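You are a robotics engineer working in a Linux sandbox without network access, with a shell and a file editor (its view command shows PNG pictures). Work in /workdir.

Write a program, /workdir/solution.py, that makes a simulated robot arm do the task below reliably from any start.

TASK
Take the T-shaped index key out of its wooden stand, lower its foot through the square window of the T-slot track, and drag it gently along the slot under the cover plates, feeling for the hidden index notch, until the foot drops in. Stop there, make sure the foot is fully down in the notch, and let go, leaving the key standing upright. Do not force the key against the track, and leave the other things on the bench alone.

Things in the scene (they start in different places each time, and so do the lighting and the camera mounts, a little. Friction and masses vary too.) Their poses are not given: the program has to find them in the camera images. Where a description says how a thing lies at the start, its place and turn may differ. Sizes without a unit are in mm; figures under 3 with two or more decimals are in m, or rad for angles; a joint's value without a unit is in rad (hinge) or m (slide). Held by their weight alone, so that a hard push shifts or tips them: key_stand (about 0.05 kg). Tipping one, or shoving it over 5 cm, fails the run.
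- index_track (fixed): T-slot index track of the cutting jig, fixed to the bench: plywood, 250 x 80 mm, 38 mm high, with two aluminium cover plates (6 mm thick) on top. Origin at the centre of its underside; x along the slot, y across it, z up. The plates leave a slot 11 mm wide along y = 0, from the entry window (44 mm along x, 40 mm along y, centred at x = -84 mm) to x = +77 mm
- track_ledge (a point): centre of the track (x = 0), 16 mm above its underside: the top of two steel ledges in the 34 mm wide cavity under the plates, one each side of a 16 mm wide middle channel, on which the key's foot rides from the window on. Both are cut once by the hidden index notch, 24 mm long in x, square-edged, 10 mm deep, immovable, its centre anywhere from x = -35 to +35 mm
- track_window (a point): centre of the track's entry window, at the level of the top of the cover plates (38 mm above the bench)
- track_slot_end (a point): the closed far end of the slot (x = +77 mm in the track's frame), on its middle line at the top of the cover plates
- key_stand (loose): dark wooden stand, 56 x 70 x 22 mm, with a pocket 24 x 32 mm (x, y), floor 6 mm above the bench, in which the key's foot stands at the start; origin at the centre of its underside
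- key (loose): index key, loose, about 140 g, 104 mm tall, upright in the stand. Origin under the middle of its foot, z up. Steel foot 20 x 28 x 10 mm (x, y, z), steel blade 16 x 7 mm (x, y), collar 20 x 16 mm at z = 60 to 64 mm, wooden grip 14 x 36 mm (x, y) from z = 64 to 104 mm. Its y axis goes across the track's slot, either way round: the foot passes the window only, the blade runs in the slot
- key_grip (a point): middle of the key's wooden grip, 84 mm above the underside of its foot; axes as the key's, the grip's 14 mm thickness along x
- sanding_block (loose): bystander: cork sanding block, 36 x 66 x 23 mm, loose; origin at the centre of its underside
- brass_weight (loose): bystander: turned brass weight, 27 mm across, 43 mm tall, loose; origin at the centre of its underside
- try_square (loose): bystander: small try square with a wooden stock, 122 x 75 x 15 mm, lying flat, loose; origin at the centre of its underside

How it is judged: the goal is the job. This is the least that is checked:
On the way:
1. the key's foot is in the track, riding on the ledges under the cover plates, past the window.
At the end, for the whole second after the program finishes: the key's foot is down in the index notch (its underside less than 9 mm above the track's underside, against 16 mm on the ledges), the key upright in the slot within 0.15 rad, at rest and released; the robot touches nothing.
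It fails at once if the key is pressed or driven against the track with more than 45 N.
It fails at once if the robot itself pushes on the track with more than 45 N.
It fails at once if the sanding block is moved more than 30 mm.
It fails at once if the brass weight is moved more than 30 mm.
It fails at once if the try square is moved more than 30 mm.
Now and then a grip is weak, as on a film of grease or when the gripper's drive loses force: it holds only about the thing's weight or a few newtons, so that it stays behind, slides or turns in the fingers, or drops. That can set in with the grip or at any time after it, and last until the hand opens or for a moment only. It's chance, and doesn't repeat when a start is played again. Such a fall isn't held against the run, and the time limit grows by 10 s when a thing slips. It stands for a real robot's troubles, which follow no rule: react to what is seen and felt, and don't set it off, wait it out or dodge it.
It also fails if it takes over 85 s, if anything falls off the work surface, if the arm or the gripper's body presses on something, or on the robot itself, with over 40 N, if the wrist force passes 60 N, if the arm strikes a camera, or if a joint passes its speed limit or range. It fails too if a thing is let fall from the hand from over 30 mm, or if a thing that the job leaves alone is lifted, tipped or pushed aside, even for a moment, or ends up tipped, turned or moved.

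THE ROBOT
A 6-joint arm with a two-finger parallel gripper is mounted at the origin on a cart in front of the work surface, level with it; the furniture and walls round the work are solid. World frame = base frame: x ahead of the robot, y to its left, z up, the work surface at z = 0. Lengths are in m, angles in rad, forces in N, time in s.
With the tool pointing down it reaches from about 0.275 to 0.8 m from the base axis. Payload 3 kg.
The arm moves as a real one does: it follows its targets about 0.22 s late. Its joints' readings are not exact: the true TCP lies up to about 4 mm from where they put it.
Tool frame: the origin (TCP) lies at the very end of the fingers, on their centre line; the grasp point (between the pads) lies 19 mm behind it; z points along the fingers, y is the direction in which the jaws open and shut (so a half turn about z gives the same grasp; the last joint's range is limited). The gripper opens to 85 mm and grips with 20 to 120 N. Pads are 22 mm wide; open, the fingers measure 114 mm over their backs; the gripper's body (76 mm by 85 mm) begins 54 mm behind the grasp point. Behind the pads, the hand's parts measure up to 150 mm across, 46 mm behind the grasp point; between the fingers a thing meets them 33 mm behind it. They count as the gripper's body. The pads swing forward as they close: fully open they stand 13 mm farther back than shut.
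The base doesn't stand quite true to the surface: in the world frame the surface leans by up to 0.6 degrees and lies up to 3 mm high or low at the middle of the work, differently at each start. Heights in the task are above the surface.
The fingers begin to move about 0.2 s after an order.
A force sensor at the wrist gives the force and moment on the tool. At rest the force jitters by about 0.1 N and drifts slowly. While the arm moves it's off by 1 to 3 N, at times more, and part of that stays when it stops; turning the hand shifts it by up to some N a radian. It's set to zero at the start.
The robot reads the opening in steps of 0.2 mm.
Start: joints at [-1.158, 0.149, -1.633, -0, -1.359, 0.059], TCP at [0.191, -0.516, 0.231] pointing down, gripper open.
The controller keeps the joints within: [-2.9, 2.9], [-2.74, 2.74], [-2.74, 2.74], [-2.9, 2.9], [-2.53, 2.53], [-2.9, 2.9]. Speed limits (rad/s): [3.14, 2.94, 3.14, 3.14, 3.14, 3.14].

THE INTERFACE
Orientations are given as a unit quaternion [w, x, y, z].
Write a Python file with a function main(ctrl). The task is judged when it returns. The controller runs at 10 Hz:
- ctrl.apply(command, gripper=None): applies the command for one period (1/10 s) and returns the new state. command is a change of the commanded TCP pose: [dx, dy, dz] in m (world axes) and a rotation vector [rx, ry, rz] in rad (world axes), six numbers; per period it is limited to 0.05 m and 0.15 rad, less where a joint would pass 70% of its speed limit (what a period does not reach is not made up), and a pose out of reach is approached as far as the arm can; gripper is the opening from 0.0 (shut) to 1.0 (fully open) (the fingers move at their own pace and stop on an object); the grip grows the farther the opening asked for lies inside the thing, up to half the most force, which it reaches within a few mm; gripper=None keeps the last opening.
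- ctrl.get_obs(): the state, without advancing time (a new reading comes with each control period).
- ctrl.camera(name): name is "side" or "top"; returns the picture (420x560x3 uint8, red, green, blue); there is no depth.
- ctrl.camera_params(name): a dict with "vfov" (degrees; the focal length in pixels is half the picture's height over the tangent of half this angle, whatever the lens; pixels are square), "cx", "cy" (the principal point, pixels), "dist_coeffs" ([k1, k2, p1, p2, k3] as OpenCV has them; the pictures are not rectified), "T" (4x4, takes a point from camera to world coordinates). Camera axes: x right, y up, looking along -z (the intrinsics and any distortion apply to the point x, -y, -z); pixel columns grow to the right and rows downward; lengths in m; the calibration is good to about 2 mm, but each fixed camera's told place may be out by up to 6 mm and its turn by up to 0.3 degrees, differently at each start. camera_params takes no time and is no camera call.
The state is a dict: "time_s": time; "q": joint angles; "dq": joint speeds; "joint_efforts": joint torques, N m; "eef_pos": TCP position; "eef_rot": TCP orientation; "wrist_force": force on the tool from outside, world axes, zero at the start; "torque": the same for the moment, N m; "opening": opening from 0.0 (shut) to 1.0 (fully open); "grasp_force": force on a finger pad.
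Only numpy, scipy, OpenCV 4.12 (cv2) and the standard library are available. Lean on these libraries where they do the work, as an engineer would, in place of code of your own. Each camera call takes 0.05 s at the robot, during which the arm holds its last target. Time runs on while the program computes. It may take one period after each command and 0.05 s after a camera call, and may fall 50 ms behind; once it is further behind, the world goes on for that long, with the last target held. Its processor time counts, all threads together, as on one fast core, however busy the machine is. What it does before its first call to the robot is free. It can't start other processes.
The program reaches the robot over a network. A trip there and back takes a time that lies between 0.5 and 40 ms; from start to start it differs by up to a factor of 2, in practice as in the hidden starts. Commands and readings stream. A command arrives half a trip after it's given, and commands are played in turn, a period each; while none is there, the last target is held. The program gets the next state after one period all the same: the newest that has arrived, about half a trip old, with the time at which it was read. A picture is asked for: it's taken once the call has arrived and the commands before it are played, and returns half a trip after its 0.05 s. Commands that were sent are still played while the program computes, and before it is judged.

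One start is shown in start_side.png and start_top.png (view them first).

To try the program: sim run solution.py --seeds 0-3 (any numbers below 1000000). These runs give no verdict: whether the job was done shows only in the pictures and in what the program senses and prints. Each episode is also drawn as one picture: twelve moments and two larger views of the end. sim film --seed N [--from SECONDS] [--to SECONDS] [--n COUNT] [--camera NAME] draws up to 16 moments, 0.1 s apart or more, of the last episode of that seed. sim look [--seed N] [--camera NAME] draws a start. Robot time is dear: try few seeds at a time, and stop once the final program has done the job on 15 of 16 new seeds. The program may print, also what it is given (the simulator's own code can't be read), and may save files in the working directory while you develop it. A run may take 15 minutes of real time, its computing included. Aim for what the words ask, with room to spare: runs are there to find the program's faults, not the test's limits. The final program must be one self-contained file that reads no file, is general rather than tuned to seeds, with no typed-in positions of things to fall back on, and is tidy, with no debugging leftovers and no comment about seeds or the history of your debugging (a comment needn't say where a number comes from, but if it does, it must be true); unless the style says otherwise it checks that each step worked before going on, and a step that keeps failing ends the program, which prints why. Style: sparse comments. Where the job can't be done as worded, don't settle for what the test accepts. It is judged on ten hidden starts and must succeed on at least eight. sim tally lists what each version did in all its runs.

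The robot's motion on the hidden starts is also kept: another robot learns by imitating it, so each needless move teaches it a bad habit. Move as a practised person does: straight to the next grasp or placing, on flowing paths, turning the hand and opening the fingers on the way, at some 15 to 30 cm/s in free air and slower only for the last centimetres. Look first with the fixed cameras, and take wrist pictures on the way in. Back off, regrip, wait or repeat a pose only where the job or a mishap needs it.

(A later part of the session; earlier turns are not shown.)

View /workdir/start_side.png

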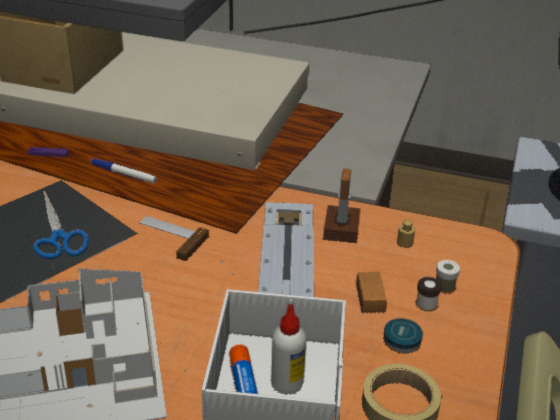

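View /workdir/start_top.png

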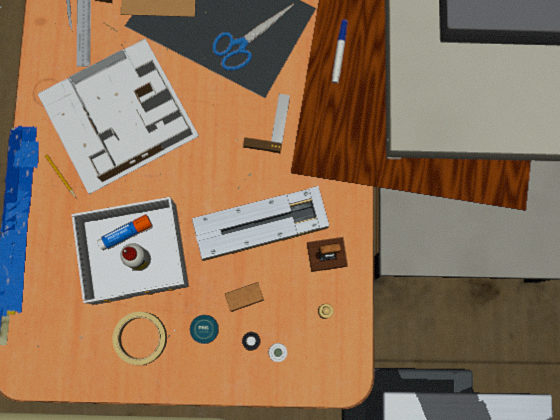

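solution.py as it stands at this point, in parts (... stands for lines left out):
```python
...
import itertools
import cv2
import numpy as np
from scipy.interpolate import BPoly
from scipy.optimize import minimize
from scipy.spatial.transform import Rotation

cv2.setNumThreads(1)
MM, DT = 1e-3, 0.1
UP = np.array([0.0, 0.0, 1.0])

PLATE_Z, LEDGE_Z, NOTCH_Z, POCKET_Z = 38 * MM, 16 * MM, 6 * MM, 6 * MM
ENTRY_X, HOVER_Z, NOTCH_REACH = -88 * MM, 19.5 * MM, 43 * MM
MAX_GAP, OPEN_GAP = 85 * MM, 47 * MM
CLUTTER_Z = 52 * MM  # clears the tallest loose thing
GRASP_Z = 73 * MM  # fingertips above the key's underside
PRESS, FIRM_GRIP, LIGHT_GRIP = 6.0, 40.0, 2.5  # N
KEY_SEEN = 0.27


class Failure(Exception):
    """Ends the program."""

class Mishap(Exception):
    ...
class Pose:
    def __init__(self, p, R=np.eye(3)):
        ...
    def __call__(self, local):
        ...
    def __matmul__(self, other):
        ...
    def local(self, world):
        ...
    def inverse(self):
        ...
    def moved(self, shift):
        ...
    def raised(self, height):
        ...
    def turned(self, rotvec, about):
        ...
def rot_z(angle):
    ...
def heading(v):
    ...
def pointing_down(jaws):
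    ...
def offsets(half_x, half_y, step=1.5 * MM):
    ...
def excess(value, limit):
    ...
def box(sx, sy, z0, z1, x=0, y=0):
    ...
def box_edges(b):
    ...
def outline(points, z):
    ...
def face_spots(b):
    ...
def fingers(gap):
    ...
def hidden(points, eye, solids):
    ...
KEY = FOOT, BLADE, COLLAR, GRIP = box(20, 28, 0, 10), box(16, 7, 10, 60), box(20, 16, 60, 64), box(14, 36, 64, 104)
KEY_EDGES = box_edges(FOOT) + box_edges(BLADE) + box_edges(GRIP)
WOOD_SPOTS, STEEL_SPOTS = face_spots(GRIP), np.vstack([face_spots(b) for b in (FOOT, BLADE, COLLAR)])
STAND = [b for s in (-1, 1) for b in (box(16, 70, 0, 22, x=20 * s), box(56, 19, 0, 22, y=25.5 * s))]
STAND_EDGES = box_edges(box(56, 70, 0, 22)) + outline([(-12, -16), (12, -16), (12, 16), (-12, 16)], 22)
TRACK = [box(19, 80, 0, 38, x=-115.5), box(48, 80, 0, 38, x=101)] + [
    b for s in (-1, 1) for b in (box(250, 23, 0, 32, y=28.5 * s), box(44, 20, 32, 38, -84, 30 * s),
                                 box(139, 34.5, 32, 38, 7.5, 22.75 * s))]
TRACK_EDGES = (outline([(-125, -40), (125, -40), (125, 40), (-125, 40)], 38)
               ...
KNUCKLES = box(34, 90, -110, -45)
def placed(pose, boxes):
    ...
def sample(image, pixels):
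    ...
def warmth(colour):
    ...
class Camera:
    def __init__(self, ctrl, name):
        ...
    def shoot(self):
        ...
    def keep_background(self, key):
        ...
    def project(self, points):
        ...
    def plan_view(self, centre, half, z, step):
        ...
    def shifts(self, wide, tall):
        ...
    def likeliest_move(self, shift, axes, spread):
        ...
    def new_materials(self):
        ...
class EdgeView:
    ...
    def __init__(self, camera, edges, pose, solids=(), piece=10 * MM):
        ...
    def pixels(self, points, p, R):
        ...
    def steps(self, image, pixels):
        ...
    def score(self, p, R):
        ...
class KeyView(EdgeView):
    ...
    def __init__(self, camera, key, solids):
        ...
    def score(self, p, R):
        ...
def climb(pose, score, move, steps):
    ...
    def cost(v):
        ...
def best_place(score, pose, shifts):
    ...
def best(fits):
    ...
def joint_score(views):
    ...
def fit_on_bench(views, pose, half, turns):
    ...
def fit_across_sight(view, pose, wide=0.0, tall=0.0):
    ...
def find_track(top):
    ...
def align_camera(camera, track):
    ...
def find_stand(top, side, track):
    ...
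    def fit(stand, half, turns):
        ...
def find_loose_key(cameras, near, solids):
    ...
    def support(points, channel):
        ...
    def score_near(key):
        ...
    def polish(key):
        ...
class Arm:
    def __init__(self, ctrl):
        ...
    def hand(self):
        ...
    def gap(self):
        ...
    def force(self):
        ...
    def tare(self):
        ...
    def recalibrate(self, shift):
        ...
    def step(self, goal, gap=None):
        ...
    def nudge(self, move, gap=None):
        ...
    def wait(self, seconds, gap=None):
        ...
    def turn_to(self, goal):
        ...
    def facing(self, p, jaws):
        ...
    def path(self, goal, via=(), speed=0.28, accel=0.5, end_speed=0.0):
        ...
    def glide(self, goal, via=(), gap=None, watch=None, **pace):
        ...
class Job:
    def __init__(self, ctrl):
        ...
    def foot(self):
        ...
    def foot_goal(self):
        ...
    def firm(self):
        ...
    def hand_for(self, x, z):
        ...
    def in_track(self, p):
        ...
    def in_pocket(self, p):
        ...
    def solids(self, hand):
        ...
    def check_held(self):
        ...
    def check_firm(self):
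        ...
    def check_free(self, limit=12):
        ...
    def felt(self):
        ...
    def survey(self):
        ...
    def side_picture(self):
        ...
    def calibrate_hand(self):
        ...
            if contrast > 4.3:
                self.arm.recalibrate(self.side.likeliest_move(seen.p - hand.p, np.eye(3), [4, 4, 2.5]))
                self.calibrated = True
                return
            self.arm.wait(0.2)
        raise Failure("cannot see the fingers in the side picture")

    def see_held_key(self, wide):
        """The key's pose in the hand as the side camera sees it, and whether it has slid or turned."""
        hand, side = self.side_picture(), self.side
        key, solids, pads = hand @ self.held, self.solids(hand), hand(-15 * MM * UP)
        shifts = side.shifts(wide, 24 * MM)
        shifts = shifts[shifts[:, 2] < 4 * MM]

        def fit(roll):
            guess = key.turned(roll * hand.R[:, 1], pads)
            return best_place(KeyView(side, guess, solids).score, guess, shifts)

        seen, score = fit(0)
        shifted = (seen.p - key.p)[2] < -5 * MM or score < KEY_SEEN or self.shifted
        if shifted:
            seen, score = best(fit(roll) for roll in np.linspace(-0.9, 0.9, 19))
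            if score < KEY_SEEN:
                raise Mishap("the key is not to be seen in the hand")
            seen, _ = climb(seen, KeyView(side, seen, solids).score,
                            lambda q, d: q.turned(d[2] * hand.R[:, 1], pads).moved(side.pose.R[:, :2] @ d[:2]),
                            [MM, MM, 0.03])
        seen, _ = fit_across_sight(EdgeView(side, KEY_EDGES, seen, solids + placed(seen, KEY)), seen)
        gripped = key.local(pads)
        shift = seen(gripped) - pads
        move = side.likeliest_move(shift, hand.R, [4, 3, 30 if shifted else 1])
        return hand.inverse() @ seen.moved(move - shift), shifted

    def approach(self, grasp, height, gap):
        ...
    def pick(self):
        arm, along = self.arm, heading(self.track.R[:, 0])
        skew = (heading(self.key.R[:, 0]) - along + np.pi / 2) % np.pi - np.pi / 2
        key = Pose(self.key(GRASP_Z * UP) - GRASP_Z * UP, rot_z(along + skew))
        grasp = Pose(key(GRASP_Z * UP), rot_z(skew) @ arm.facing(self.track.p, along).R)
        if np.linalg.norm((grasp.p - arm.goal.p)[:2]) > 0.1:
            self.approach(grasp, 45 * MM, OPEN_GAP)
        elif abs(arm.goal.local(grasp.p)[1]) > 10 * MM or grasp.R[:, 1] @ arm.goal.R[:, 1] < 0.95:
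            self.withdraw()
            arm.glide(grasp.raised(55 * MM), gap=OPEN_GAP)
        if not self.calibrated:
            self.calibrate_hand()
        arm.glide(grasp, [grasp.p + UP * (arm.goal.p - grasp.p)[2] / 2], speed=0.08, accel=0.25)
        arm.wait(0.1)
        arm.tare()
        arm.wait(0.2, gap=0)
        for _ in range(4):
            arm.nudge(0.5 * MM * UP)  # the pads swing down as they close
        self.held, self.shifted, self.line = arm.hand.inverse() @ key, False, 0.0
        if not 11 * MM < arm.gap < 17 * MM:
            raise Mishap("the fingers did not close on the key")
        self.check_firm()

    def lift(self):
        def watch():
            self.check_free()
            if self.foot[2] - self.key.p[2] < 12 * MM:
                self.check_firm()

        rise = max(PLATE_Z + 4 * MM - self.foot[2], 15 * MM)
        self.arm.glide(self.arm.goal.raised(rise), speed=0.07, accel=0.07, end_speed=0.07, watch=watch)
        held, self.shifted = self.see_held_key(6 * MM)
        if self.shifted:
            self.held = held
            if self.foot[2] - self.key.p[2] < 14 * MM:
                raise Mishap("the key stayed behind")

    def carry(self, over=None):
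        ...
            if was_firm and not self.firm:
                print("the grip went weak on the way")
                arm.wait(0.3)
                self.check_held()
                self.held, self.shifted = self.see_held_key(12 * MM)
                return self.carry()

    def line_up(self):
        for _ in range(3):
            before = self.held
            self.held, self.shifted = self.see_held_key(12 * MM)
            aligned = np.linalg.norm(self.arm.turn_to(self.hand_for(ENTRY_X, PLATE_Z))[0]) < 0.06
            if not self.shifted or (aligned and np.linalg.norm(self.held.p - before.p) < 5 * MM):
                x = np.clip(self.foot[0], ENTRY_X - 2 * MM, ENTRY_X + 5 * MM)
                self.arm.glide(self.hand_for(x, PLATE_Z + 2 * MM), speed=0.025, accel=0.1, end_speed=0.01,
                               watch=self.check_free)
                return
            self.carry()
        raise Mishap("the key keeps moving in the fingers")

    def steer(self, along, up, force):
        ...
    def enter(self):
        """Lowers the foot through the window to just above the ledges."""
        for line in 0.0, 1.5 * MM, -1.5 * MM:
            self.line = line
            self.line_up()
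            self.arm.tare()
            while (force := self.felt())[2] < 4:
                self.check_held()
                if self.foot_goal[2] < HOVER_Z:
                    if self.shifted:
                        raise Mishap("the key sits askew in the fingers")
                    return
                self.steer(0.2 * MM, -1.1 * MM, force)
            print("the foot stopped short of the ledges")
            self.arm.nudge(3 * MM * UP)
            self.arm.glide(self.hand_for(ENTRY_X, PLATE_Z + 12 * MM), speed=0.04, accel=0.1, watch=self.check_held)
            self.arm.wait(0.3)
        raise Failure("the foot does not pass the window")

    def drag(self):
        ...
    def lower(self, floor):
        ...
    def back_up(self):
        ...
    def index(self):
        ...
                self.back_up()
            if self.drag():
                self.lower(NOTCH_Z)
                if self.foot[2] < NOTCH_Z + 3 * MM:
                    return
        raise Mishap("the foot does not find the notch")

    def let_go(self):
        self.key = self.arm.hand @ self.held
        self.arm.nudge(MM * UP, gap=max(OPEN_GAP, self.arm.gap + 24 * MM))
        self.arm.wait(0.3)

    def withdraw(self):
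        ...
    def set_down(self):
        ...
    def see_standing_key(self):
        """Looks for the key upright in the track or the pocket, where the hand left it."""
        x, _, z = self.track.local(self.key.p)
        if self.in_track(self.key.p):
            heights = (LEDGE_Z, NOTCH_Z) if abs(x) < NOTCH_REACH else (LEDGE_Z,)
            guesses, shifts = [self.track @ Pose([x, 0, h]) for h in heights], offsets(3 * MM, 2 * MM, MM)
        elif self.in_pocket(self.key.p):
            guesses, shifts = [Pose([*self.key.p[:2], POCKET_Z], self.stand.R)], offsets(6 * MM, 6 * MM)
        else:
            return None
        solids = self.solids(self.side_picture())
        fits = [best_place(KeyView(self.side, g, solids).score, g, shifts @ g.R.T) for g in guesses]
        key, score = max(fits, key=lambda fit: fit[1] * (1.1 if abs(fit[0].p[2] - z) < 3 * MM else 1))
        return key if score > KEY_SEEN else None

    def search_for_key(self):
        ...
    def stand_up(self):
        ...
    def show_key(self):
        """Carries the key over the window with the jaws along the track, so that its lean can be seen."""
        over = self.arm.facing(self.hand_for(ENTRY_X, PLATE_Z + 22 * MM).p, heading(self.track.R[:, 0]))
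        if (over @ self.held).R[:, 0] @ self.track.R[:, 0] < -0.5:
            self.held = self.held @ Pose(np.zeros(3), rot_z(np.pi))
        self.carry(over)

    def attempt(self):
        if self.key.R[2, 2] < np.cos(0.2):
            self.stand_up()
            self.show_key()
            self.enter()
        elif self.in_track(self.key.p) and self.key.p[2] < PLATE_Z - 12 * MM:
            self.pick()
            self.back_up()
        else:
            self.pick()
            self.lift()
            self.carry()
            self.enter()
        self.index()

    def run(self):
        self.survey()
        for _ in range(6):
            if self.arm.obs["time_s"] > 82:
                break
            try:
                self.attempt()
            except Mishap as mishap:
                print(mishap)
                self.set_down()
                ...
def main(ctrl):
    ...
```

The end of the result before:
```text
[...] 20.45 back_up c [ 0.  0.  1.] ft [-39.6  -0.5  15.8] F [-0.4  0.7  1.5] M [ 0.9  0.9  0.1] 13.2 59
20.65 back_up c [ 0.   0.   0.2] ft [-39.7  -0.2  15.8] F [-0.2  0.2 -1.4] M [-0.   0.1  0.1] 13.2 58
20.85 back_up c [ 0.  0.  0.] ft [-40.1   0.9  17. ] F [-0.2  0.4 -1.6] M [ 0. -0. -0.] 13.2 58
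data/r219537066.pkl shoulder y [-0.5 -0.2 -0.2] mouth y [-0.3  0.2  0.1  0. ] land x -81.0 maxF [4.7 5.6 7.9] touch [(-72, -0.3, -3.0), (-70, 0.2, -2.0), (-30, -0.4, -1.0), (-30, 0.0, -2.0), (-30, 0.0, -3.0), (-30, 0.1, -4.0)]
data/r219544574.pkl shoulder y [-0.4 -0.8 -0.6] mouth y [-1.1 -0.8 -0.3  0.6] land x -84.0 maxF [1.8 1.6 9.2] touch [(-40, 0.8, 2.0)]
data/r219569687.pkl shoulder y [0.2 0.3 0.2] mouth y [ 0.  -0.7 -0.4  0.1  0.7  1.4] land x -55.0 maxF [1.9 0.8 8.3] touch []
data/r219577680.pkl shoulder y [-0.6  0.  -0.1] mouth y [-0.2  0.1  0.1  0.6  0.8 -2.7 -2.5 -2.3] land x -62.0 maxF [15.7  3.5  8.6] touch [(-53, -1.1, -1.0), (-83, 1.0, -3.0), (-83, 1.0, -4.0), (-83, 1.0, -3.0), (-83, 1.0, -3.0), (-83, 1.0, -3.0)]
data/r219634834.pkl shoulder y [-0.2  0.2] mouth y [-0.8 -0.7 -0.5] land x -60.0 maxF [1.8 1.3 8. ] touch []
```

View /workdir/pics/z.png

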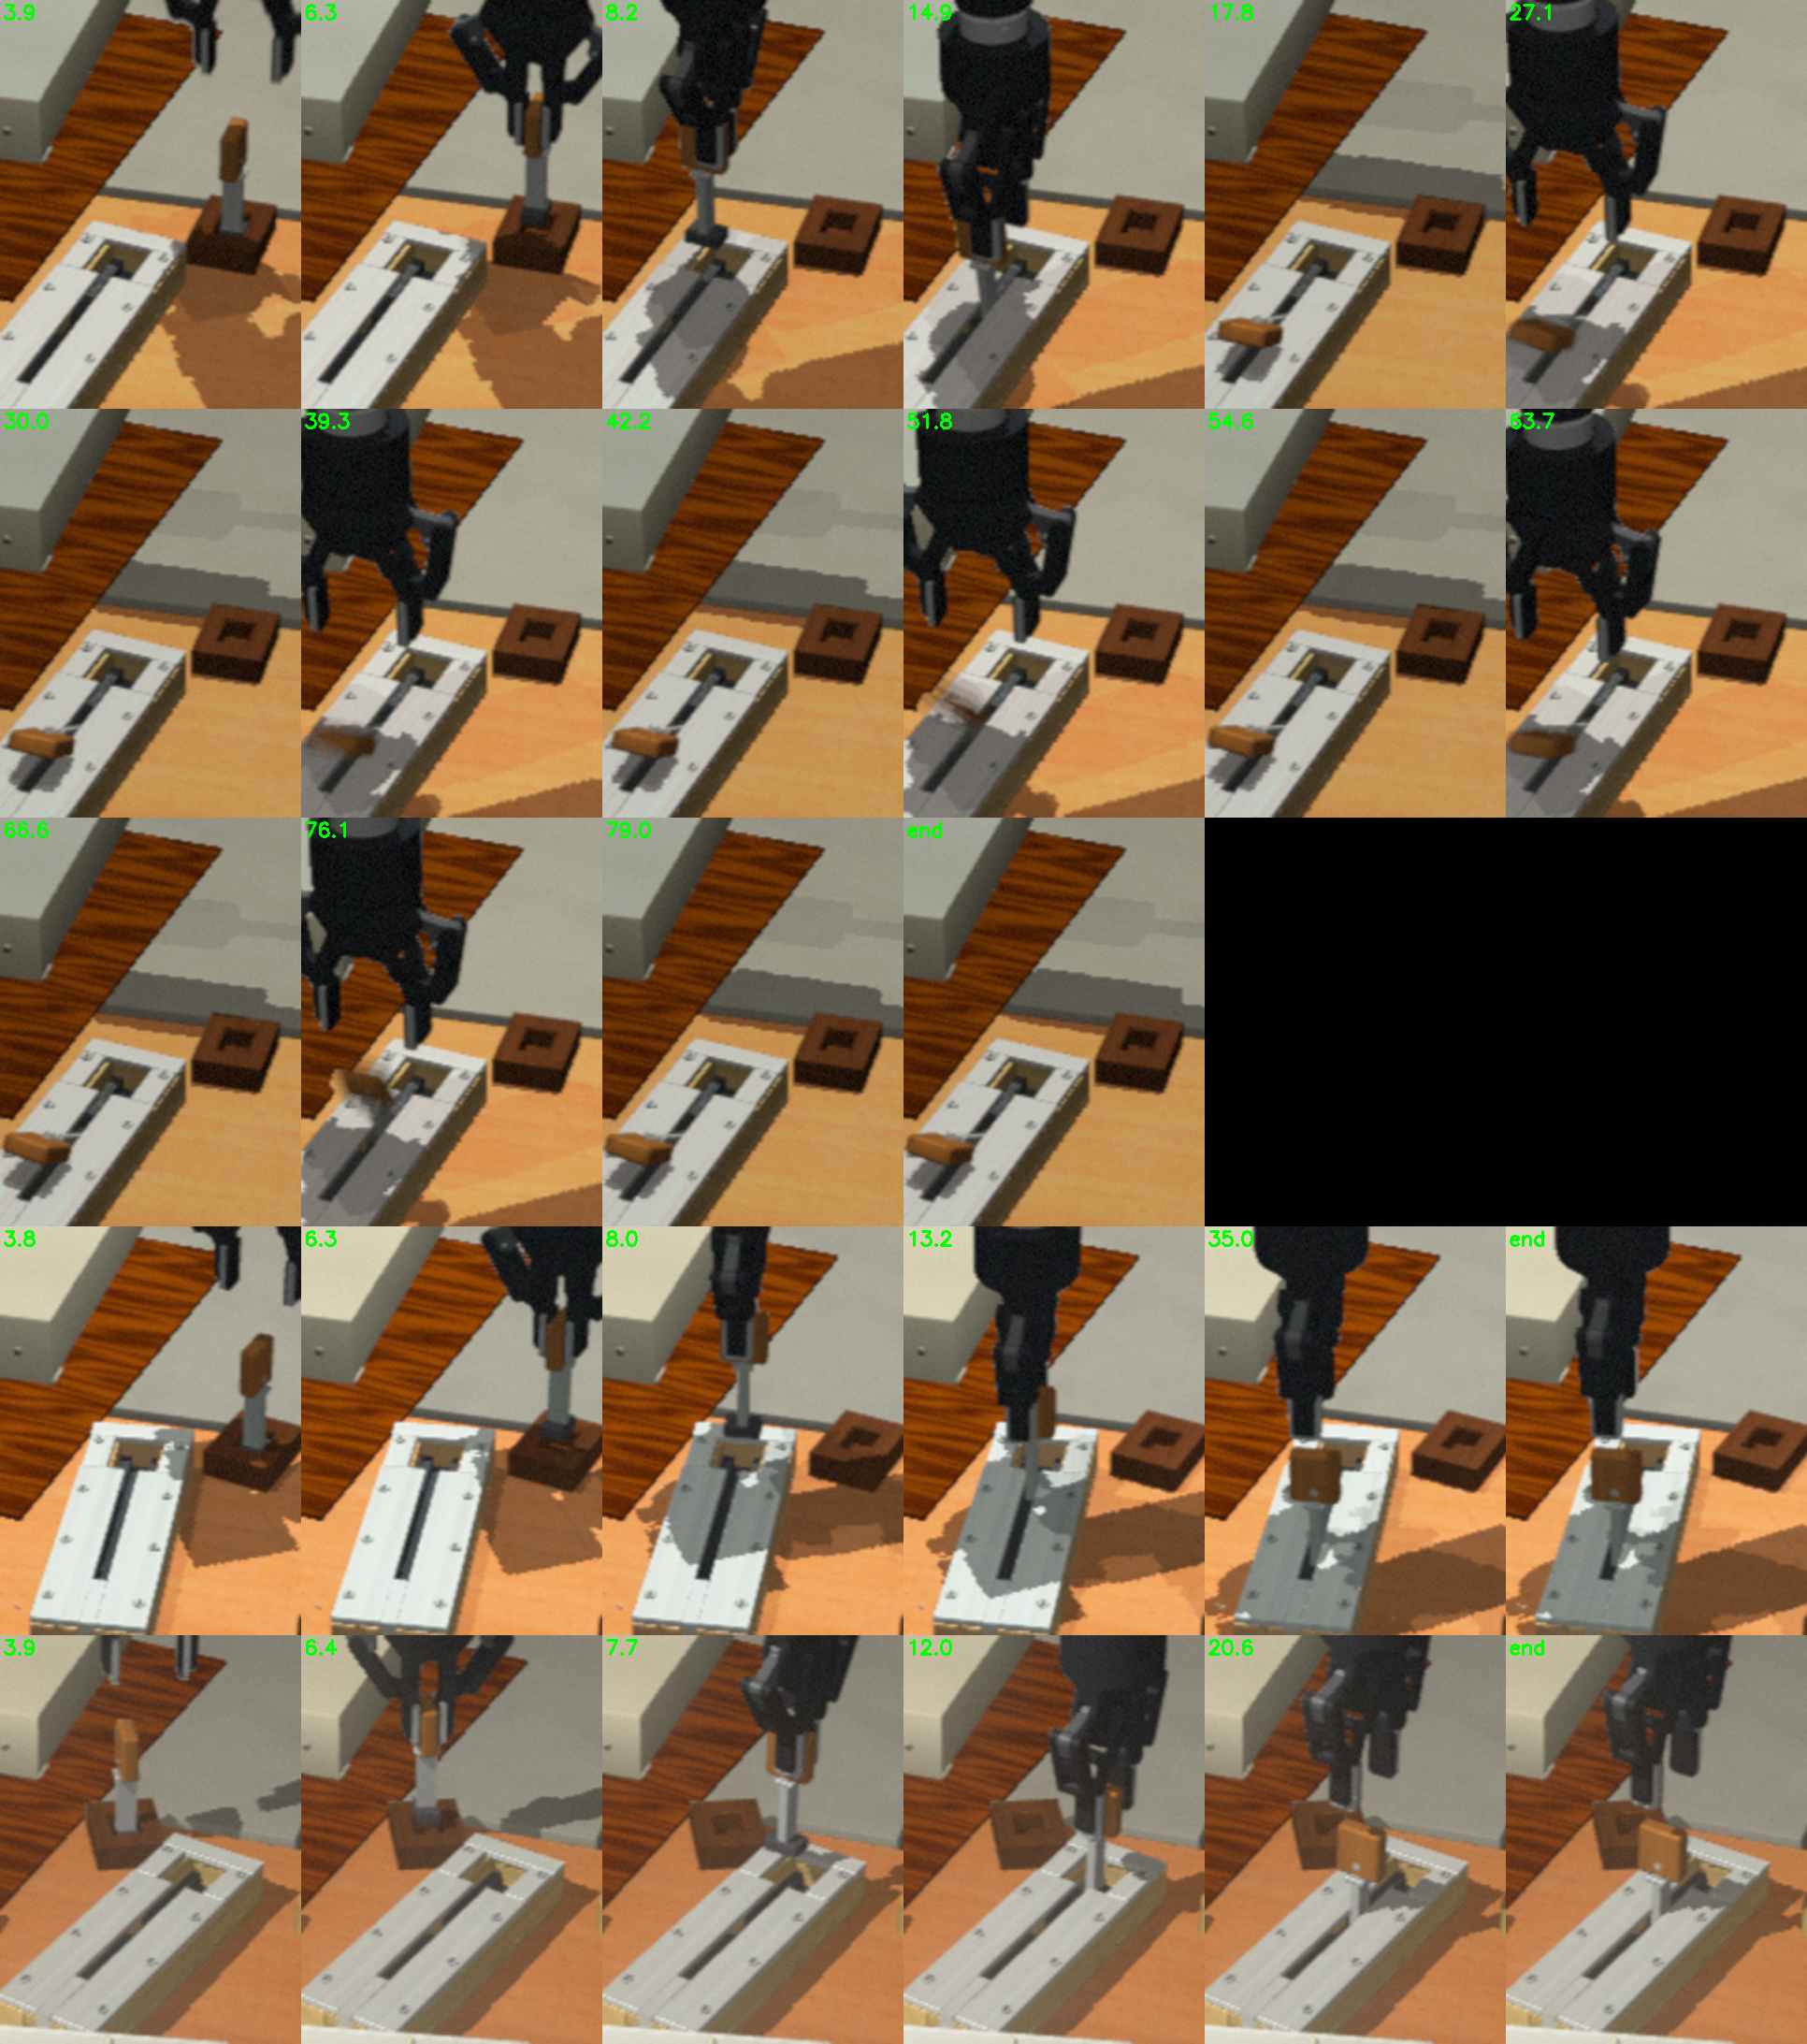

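```bash
cd /workdir; cat > st.py <<'E'
import pickle,glob,re,numpy as np
seen={}
for f in sorted(glob.glob('data/r219*.pkl')):
    r=pickle.load(open(f,'rb'))
    L=[l for l in r['out'] if 'see_held_key' in l and 'False' in l]
    for l in L:
        a=[np.array(x.split(),float) for x in re.findall(r'\[([^\]]*)\]',l)]
        if abs(a[0][0]+87)<4 and abs(a[0][1])<3 and float(l.split()[0])<11: seen[tuple(r['track'][0].round(3))]=((r['offset']*1e3).round(1),a[2]-a[0],np.degrees(np.arctan2(r['track'][1][1,0],r['track'][1][0,0])).round(),np.degrees(np.arctan2(r['stand'][1][1,0],r['stand'][1][0,0])).round())
for k,v in seen.items():print(v)
E
python3 st.py
python3 - <<'E'
s=open('solution.py').read()
i=s.index("    def line_up");j=s.index("    def let_go")
s=s[:i]+'''    def centre_hand_on_key(self):
        """The jaws centre the key, which tells the hand's place along the side camera's line of sight."""
        key, sight = self.arm.hand @ self.held, self.side.pose.R[:, 2]
        self.arm.recalibrate(sight * self.held(GRASP_Z * UP)[1] / (sight @ self.arm.hand.R[:, 1]))
        self.held = self.arm.hand.inverse() @ key

    def line_up(self):
        for _ in range(3):
            before = self.held
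            self.held, self.shifted = self.see_held_key(18 * MM)
            if not self.shifted:
                self.centre_hand_on_key()
                break
            aligned = np.linalg.norm(self.arm.turn_to(self.hand_for(ENTRY_X, PLATE_Z))[0]) < 0.06
            if aligned and np.linalg.norm(self.held.p - before.p) < 5 * MM:
                break
            self.carry()
        else:
            raise Mishap("the key keeps moving in the fingers")
        x = np.clip(self.foot[0], ENTRY_X - 2 * MM, ENTRY_X + 5 * MM)
        self.arm.glide(self.hand_for(x, PLATE_Z + 2 * MM), speed=0.025, accel=0.1, end_speed=0.01,
                       watch=self.check_free)
        self.arm.tare()

    def steer(self, along, up, force):
        """One step along the track and up, keeping to its middle line but yielding to its walls."""
        self.line += 0.05 * MM * excess(force[1], 1.2)
        aim = self.line + 0.5 * np.clip(self.line - self.foot[1], -3 * MM, 3 * MM)
        self.arm.nudge(self.track.R @ [along, np.clip(aim - self.foot_goal[1], -MM, MM), up])
        self.check_held()

    def sink(self):
        """Lowers the foot to just above the ledges; False if it meets something first."""
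        while (force := self.felt())[2] < 4:
            if self.foot_goal[2] < HOVER_Z:
                return True
            self.steer(0.2 * MM, -1.1 * MM, force)
        return False

    def enter(self):
        for line in 0.0, 1.5 * MM, -1.5 * MM:
            self.line = line
            self.line_up()
            if self.sink():
                if self.shifted:
                    raise Mishap("the key sits askew in the fingers")
                return
            print("the foot stopped short of the ledges")
            self.arm.nudge(3 * MM * UP)
            self.arm.glide(self.hand_for(ENTRY_X, PLATE_Z + 12 * MM), speed=0.04, accel=0.1, watch=self.check_held)
            self.arm.wait(0.3)
        raise Failure("the foot does not pass the window")

    def drag(self):
        """Drags the foot along the ledges; True if it drops or is stopped where the notch may be.

        It lands on them already moving, because joints that reverse in contact press hard.
        A weak grip still pushes the key along, and is not opened here: on the notch's edge the key would topple.
        """
        arm, speed, riding = self.arm, 0.002, False
        while self.foot[0] < NOTCH_REACH:
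            x, _, z = self.foot
            force = arm.force @ self.track.R
            slid_up = LEDGE_Z - MM - z
            if slid_up > 0 and force[2] > 1.5:
                self.held, riding = arm.hand.inverse() @ (arm.hand @ self.held).raised(slid_up), True
            elif slid_up > 12 * MM:
                raise Mishap("the foot does not meet the ledges")
            riding |= force[2] > 0.7 * PRESS
            if x > -NOTCH_REACH and riding and force[2] < 1.2:
                return True
            if force[0] < -5 - 0.5 * abs(force[2]) or arm.gap > PRIED_GAP:
                arm.nudge(-3 * MM * self.track.R[:, 0])
                return x > -NOTCH_REACH
            speed = min(speed + 0.003, 0.016 if x < -NOTCH_REACH - 5 * MM else 0.01)
            self.steer(speed * DT, (0.025 if riding else 0.04) * MM * (force[2] - PRESS), force)
        return False

    def lower(self, floor):
        """Lowers the key until it bears on something, yielding to sideways forces."""
        speed = 0.003
        while self.foot[2] > floor - 3 * MM and self.arm.gap > 9 * MM:
            force = self.felt()
            if force[2] > 4 + 0.5 * np.linalg.norm(force[:2]) or np.linalg.norm(force) > 20:
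                break
            speed = min(speed + 0.001, 0.009 if self.foot[2] > floor + 4 * MM else 0.004)
            self.arm.nudge(self.track.R @ [*(0.04 * MM * excess(force[:2], 1.5)), -speed * DT])

    def back_up(self):
        """Lifts the foot off the ledges for a new run-up."""
        for _ in range(10):
            self.arm.nudge(MM * UP)
            if self.arm.force[2] < 2:
                break
        x = self.foot[0]
        if x < -76 * MM:
            start, z = np.clip(x, ENTRY_X - 2 * MM, ENTRY_X + 2 * MM), HOVER_Z + 8 * MM
        else:
            start, z = -60 * MM if x > NOTCH_REACH - 2 * MM else x - 25 * MM, HOVER_Z - MM
            start = ENTRY_X + 2 * MM if start < -66 * MM else start
        self.arm.glide(self.hand_for(max(start, ENTRY_X - 2 * MM), z), speed=0.015, accel=0.03,
                       watch=lambda: self.check_free(18))
        self.arm.wait(0.3)
        self.sink()

    def index(self):
        for sidestep in 0, -1.5 * MM, 3 * MM:
            if sidestep:
                print("the foot is not in the notch yet")
                if self.foot[0] < -NOTCH_REACH:
                    self.line += sidestep
                self.back_up()
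            if self.drag():
                self.lower(NOTCH_Z)
                if self.foot[2] < NOTCH_Z + 3 * MM:
                    return
        raise Mishap("the foot does not find the notch")

'''+s[j:]
s=s.replace("self.hand_for(max(start, ENTRY_X - 2 * MM), z)","self.hand_for(start, z)")
s=s.replace("MAX_GAP, OPEN_GAP = 85 * MM, 47 * MM","MAX_GAP, OPEN_GAP, PRIED_GAP = 85 * MM, 47 * MM, 14.7 * MM")
s=s.replace("PRESS, FIRM_GRIP, LIGHT_GRIP = 6.0, 40.0, 2.5  # N","KEY_WEIGHT, PRESS, FIRM_GRIP, LIGHT_GRIP = 1.4, 6.0, 40.0, 2.5  # N")
s=s.replace('''        arm.tare()
        arm.wait(0.2, gap=0)
''','''        arm.tare()
        arm.bias -= KEY_WEIGHT * UP
        arm.wait(0.2, gap=0)
''')
s=s.replace('''        return key if score > KEY_SEEN else None
''','''        if score < KEY_SEEN:
            return None
        seen, _ = fit_across_sight(EdgeView(self.side, KEY_EDGES, key, solids + placed(key, KEY)), key)
        return key.moved(self.side.likeliest_move(seen.p - key.p, np.eye(3), [1, 1, 0]))
''')
s=s.replace('''        if self.key.R[2, 2] < np.cos(0.2):
            self.stand_up()
''','''        in_track = self.in_track(self.key(10 * MM * UP)) and self.key.p[2] < PLATE_Z - 12 * MM
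        if self.key.R[2, 2] < np.cos(0.2):
            if self.key.p[2] < PLATE_Z - 12 * MM and self.in_track(self.key.p, 20 * MM) and self.track.local(self.key.p)[0] > -68 * MM:
                raise Failure("the key has toppled with its foot under the cover plates")
            self.stand_up()
''')
i=s.index("    def attempt(");j=s.index("    def run(")
s=s[:i]+'''    def attempt(self):
        x, y, z = self.track.local(self.key.p)
        below_plates = -106 * MM < x < 77 * MM and abs(y) < 20 * MM and z < PLATE_Z - 12 * MM
        if self.key.R[2, 2] < np.cos(0.2):
            if below_plates and x > -68 * MM:
                raise Failure("the key has toppled with its foot under the cover plates")
            self.stand_up()
            self.show_key()
            self.enter()
        elif below_plates:
            self.pick()
            self.back_up()
        else:
            self.pick()
            self.lift()
            self.carry()
            self.enter()
        self.index()

'''+s[j:]
open('solution.py','w').write(s)
E
(cat solution.py rec.py hook_drop.py; echo "PHASE='drag';AT=[22,35,40];DUR=300;GAP=13.9") > dev2.py; sim run dev2.py --seeds 13,15
(cat solution.py rec.py hook_drop.py; echo "PHASE='drag';AT=[22,35,40];DUR=300;GAP=14.1") > dev2.py; sim run dev2.py --seeds 16
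(cat solution.py rec.py hook_drop.py; echo "PHASE='enter';AT=[3,5,8];DUR=4;GAP=14.3") > dev2.py; sim run dev2.py --seeds 17-18
```

```text
(array([-5.9, -8.1,  3.7]), array([ 1.9, -6.7,  0. ]), np.float64(76.0), np.float64(25.0))
(array([ 3.4, -1.2,  1.3]), array([-0.1,  1. ,  0. ]), np.float64(107.0), np.float64(13.0))
(array([ 1.2,  0.7, -0.2]), array([ 2.6, -6.4, -0.4]), np.float64(104.0), np.float64(17.0))
(array([ 7.6, -2.6,  2.7]), array([-0.4,  3.6, -0.1]), np.float64(96.0), np.float64(168.0))
(array([ 1.7, -6. ,  3.6]), array([ 7. , -7.7, -0.6]), np.float64(81.0), np.float64(-2.0))
seed 13: ran (24.14 s, 0.22 s of it while the program computed)
  peaks (forces smoothed over 0.04 s; joint_speed as a share of its limit): {'wrist_N': 7.1, 'joint_speed': 0.41}
  printed:
    data/r219790925.pkl
    3.8 calibrate_hand [ 7.5 -2.5  2.7]
    6.3 see_held_key [-141.7   86.    32.8] z[ 0. -0.  1.] -> [-143.1   87.5   32.9] z[ 0. -0.  1.] False
    8.0 see_held_key [-87.1  -0.4  56.1] z[-0.    0.01  1.  ] -> [-87.3   3.1  56. ] z[-0.    0.01  1.  ] False
    12.5 HOOK drag 22 [-0.05651309 -0.00085841  0.01592694]
    21.4 index [24.  -0.8  5.8]
    22.8 see_standing_key [26.9 -0.2  6. ] z[0. 0. 1.]
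    22.8 done: the key stands in the notch
seed 15: ran (19.67 s, 0.21 s of it while the program computed)
  peaks (forces smoothed over 0.04 s; joint_speed as a share of its limit): {'wrist_N': 8.22, 'joint_speed': 0.39}
  printed:
    data/r219790764.pkl
    3.8 calibrate_hand [ 1.8 -6.3  3.8]
    6.3 see_held_key [-184.3   55.3   32.6] z[ 0. -0.  1.] -> [-182.3   57.6   32.3] z[ 0. -0.  1.] False
    8.2 see_held_key [-87.8  -0.6  55.5] z[-0.  0.  1.] -> [-80.4  -9.1  54.8] z[-0.  0.  1.] False
    14.1 HOOK drag 35 [-0.03559426 -0.00046703  0.01652054]
    16.9 index [-19.6  -1.    7.5]
    18.3 see_standing_key [-18.6   2.5   6. ] z[0. 0. 1.]
    18.3 done: the key stands in the notch
seed 13 drawn, picture: /workdir/pics/film_54_13.png
seed 15 drawn, picture: /workdir/pics/film_54_15.png
2 run
seed 16: ran (29.53 s, 0.17 s of it while the program computed)
  peaks (forces smoothed over 0.04 s; joint_speed as a share of its limit): {'wrist_N': 28.32, 'joint_speed': 0.36}
  printed:
    data/r219818432.pkl
    3.9 calibrate_hand [-1.  -5.9  3.1]
    6.3 see_held_key [-81.4 135.3  33.2] z[ 0. -0.  1.] -> [-82.  135.   33.3] z[ 0. -0.  1.] False
    7.0 the grip went weak on the way
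    7.4 see_held_key [-80.1  74.9  55.8] z[-0.    0.01  1.  ] -> [-75.9  75.7  55.3] z[-0.    0.01  1.  ] False
    8.8 see_held_key [-86.9   1.5  52.3] z[-0. -0.  1.] -> [-85.2   4.7  52. ] z[-0. -0.  1.] False
    14.9 the foot is not in the notch yet
    19.1 HOOK drag 40 [-0.06139533 -0.00045522  0.02088768]
    24.7 the foot is not in the notch yet
    26.8 the key ran into something
    27.4 see_standing_key [-7.  -1.9  6. ] z[0. 0. 1.]
    28.2 done: the key stands in the notch
seed 16 drawn, picture: /workdir/pics/film_55_16.png
1 run
seed 17: ran (31.99 s, 1.1 s of it while the program computed)
  peaks (forces smoothed over 0.04 s; joint_speed as a share of its limit): {'wrist_N': 37.28, 'joint_speed': 0.37}
  printed:
    data/r219849643.pkl
    3.9 calibrate_hand [-2.9 -3.2  1.3]
    6.3 see_held_key [-161.6  -23.8   32.4] z[ 0. -0.  1.] -> [-163.4  -23.4   32.5] z[ 0. -0.  1.] False
    8.1 see_held_key [-88.   -0.6  55.8] z[-0.  0.  1.] -> [-84.4  -6.2  55.6] z[-0.  0.  1.] False
    8.3 HOOK enter 3 [-0.08493075 -0.00538759  0.05187676]
    9.0 the foot stopped short of the ledges
    10.4 see_held_key [-87.7   1.5  49. ] z[0. 0. 1.] -> [-86.8  -1.   25. ] z[ 0. -0.  1.] True
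    11.7 see_held_key [-89.   -1.4  52.1] z[-0.  0.  1.] -> [-89.3  -0.9  52.3] z[-0.    0.01  1.  ] True
    14.1 the key sits askew in the fingers
    15.7 see_standing_key [-88.5   0.1  16. ] z[0. 0. 1.]
    29.2 index [13.  -0.7  6.8]
    30.6 see_standing_key [12.5 -1.   6. ] z[0. 0. 1.]
    30.6 done: the key stands in the notch
seed 18: ran (39.73 s, 1.06 s of it while the program computed)
  peaks (forces smoothed over 0.04 s; joint_speed as a share of its limit): {'wrist_N': 39.98, 'joint_speed': 0.41}
  printed:
    data/r219859512.pkl
    3.8 calibrate_hand [4.1 0.3 0.5]
    5.3 the key ran into something
    5.9 see_standing_key [-118.9   99.1    6. ] z[0. 0. 1.]
    7.1 the key ran into something
    7.7 see_standing_key [-118.8  100.3    6. ] z[0. 0. 1.]
    8.9 the key ran into something
    9.5 see_standing_key [-120.   101.9    6. ] z[0. 0. 1.]
    10.7 the key ran into something
    11.2 see_standing_key [-120.2  102.7    6. ] z[0. 0. 1.]
    13.3 see_held_key [-120.5  104.    31.9] z[ 0. -0.  1.] -> [-118.7  103.4   31.8] z[ 0. -0.  1.] False
    15.0 see_held_key [-87.9  -0.7  56. ] z[-0.    0.01  1.  ] -> [-86.3   0.3  55.7] z[-0.    0.01  1.  ] False
    15.4 HOOK enter 5 [-0.08631513  0.00044485  0.04815456]
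    16.1 the foot stopped short of the ledges
    17.6 see_held_key [-88.5   0.5  49.3] z[ 0. -0.  1.] -> [-88.3  -1.   27.2] z[0.   0.03 1.  ] True
    18.8 see_held_key [-88.4   0.6  52.1] z[-0.  0.  1.] -> [-88.4   3.   52.1] z[-0.   -0.04  1.  ] True
    21.2 the key sits askew in the fingers
    22.9 see_standing_key [-85.5   0.6  16. ] z[0. 0. 1.]
    37.0 index [20.1 -0.6  5.8]
    38.4 see_standing_key [20.4 -1.7  6. ] z[0. 0. 1.]
    38.4 done: the key stands in the notch
seed 17 drawn, picture: /workdir/pics/film_57_17.png
seed 18 drawn, picture: /workdir/pics/film_57_18.png
2 run
```

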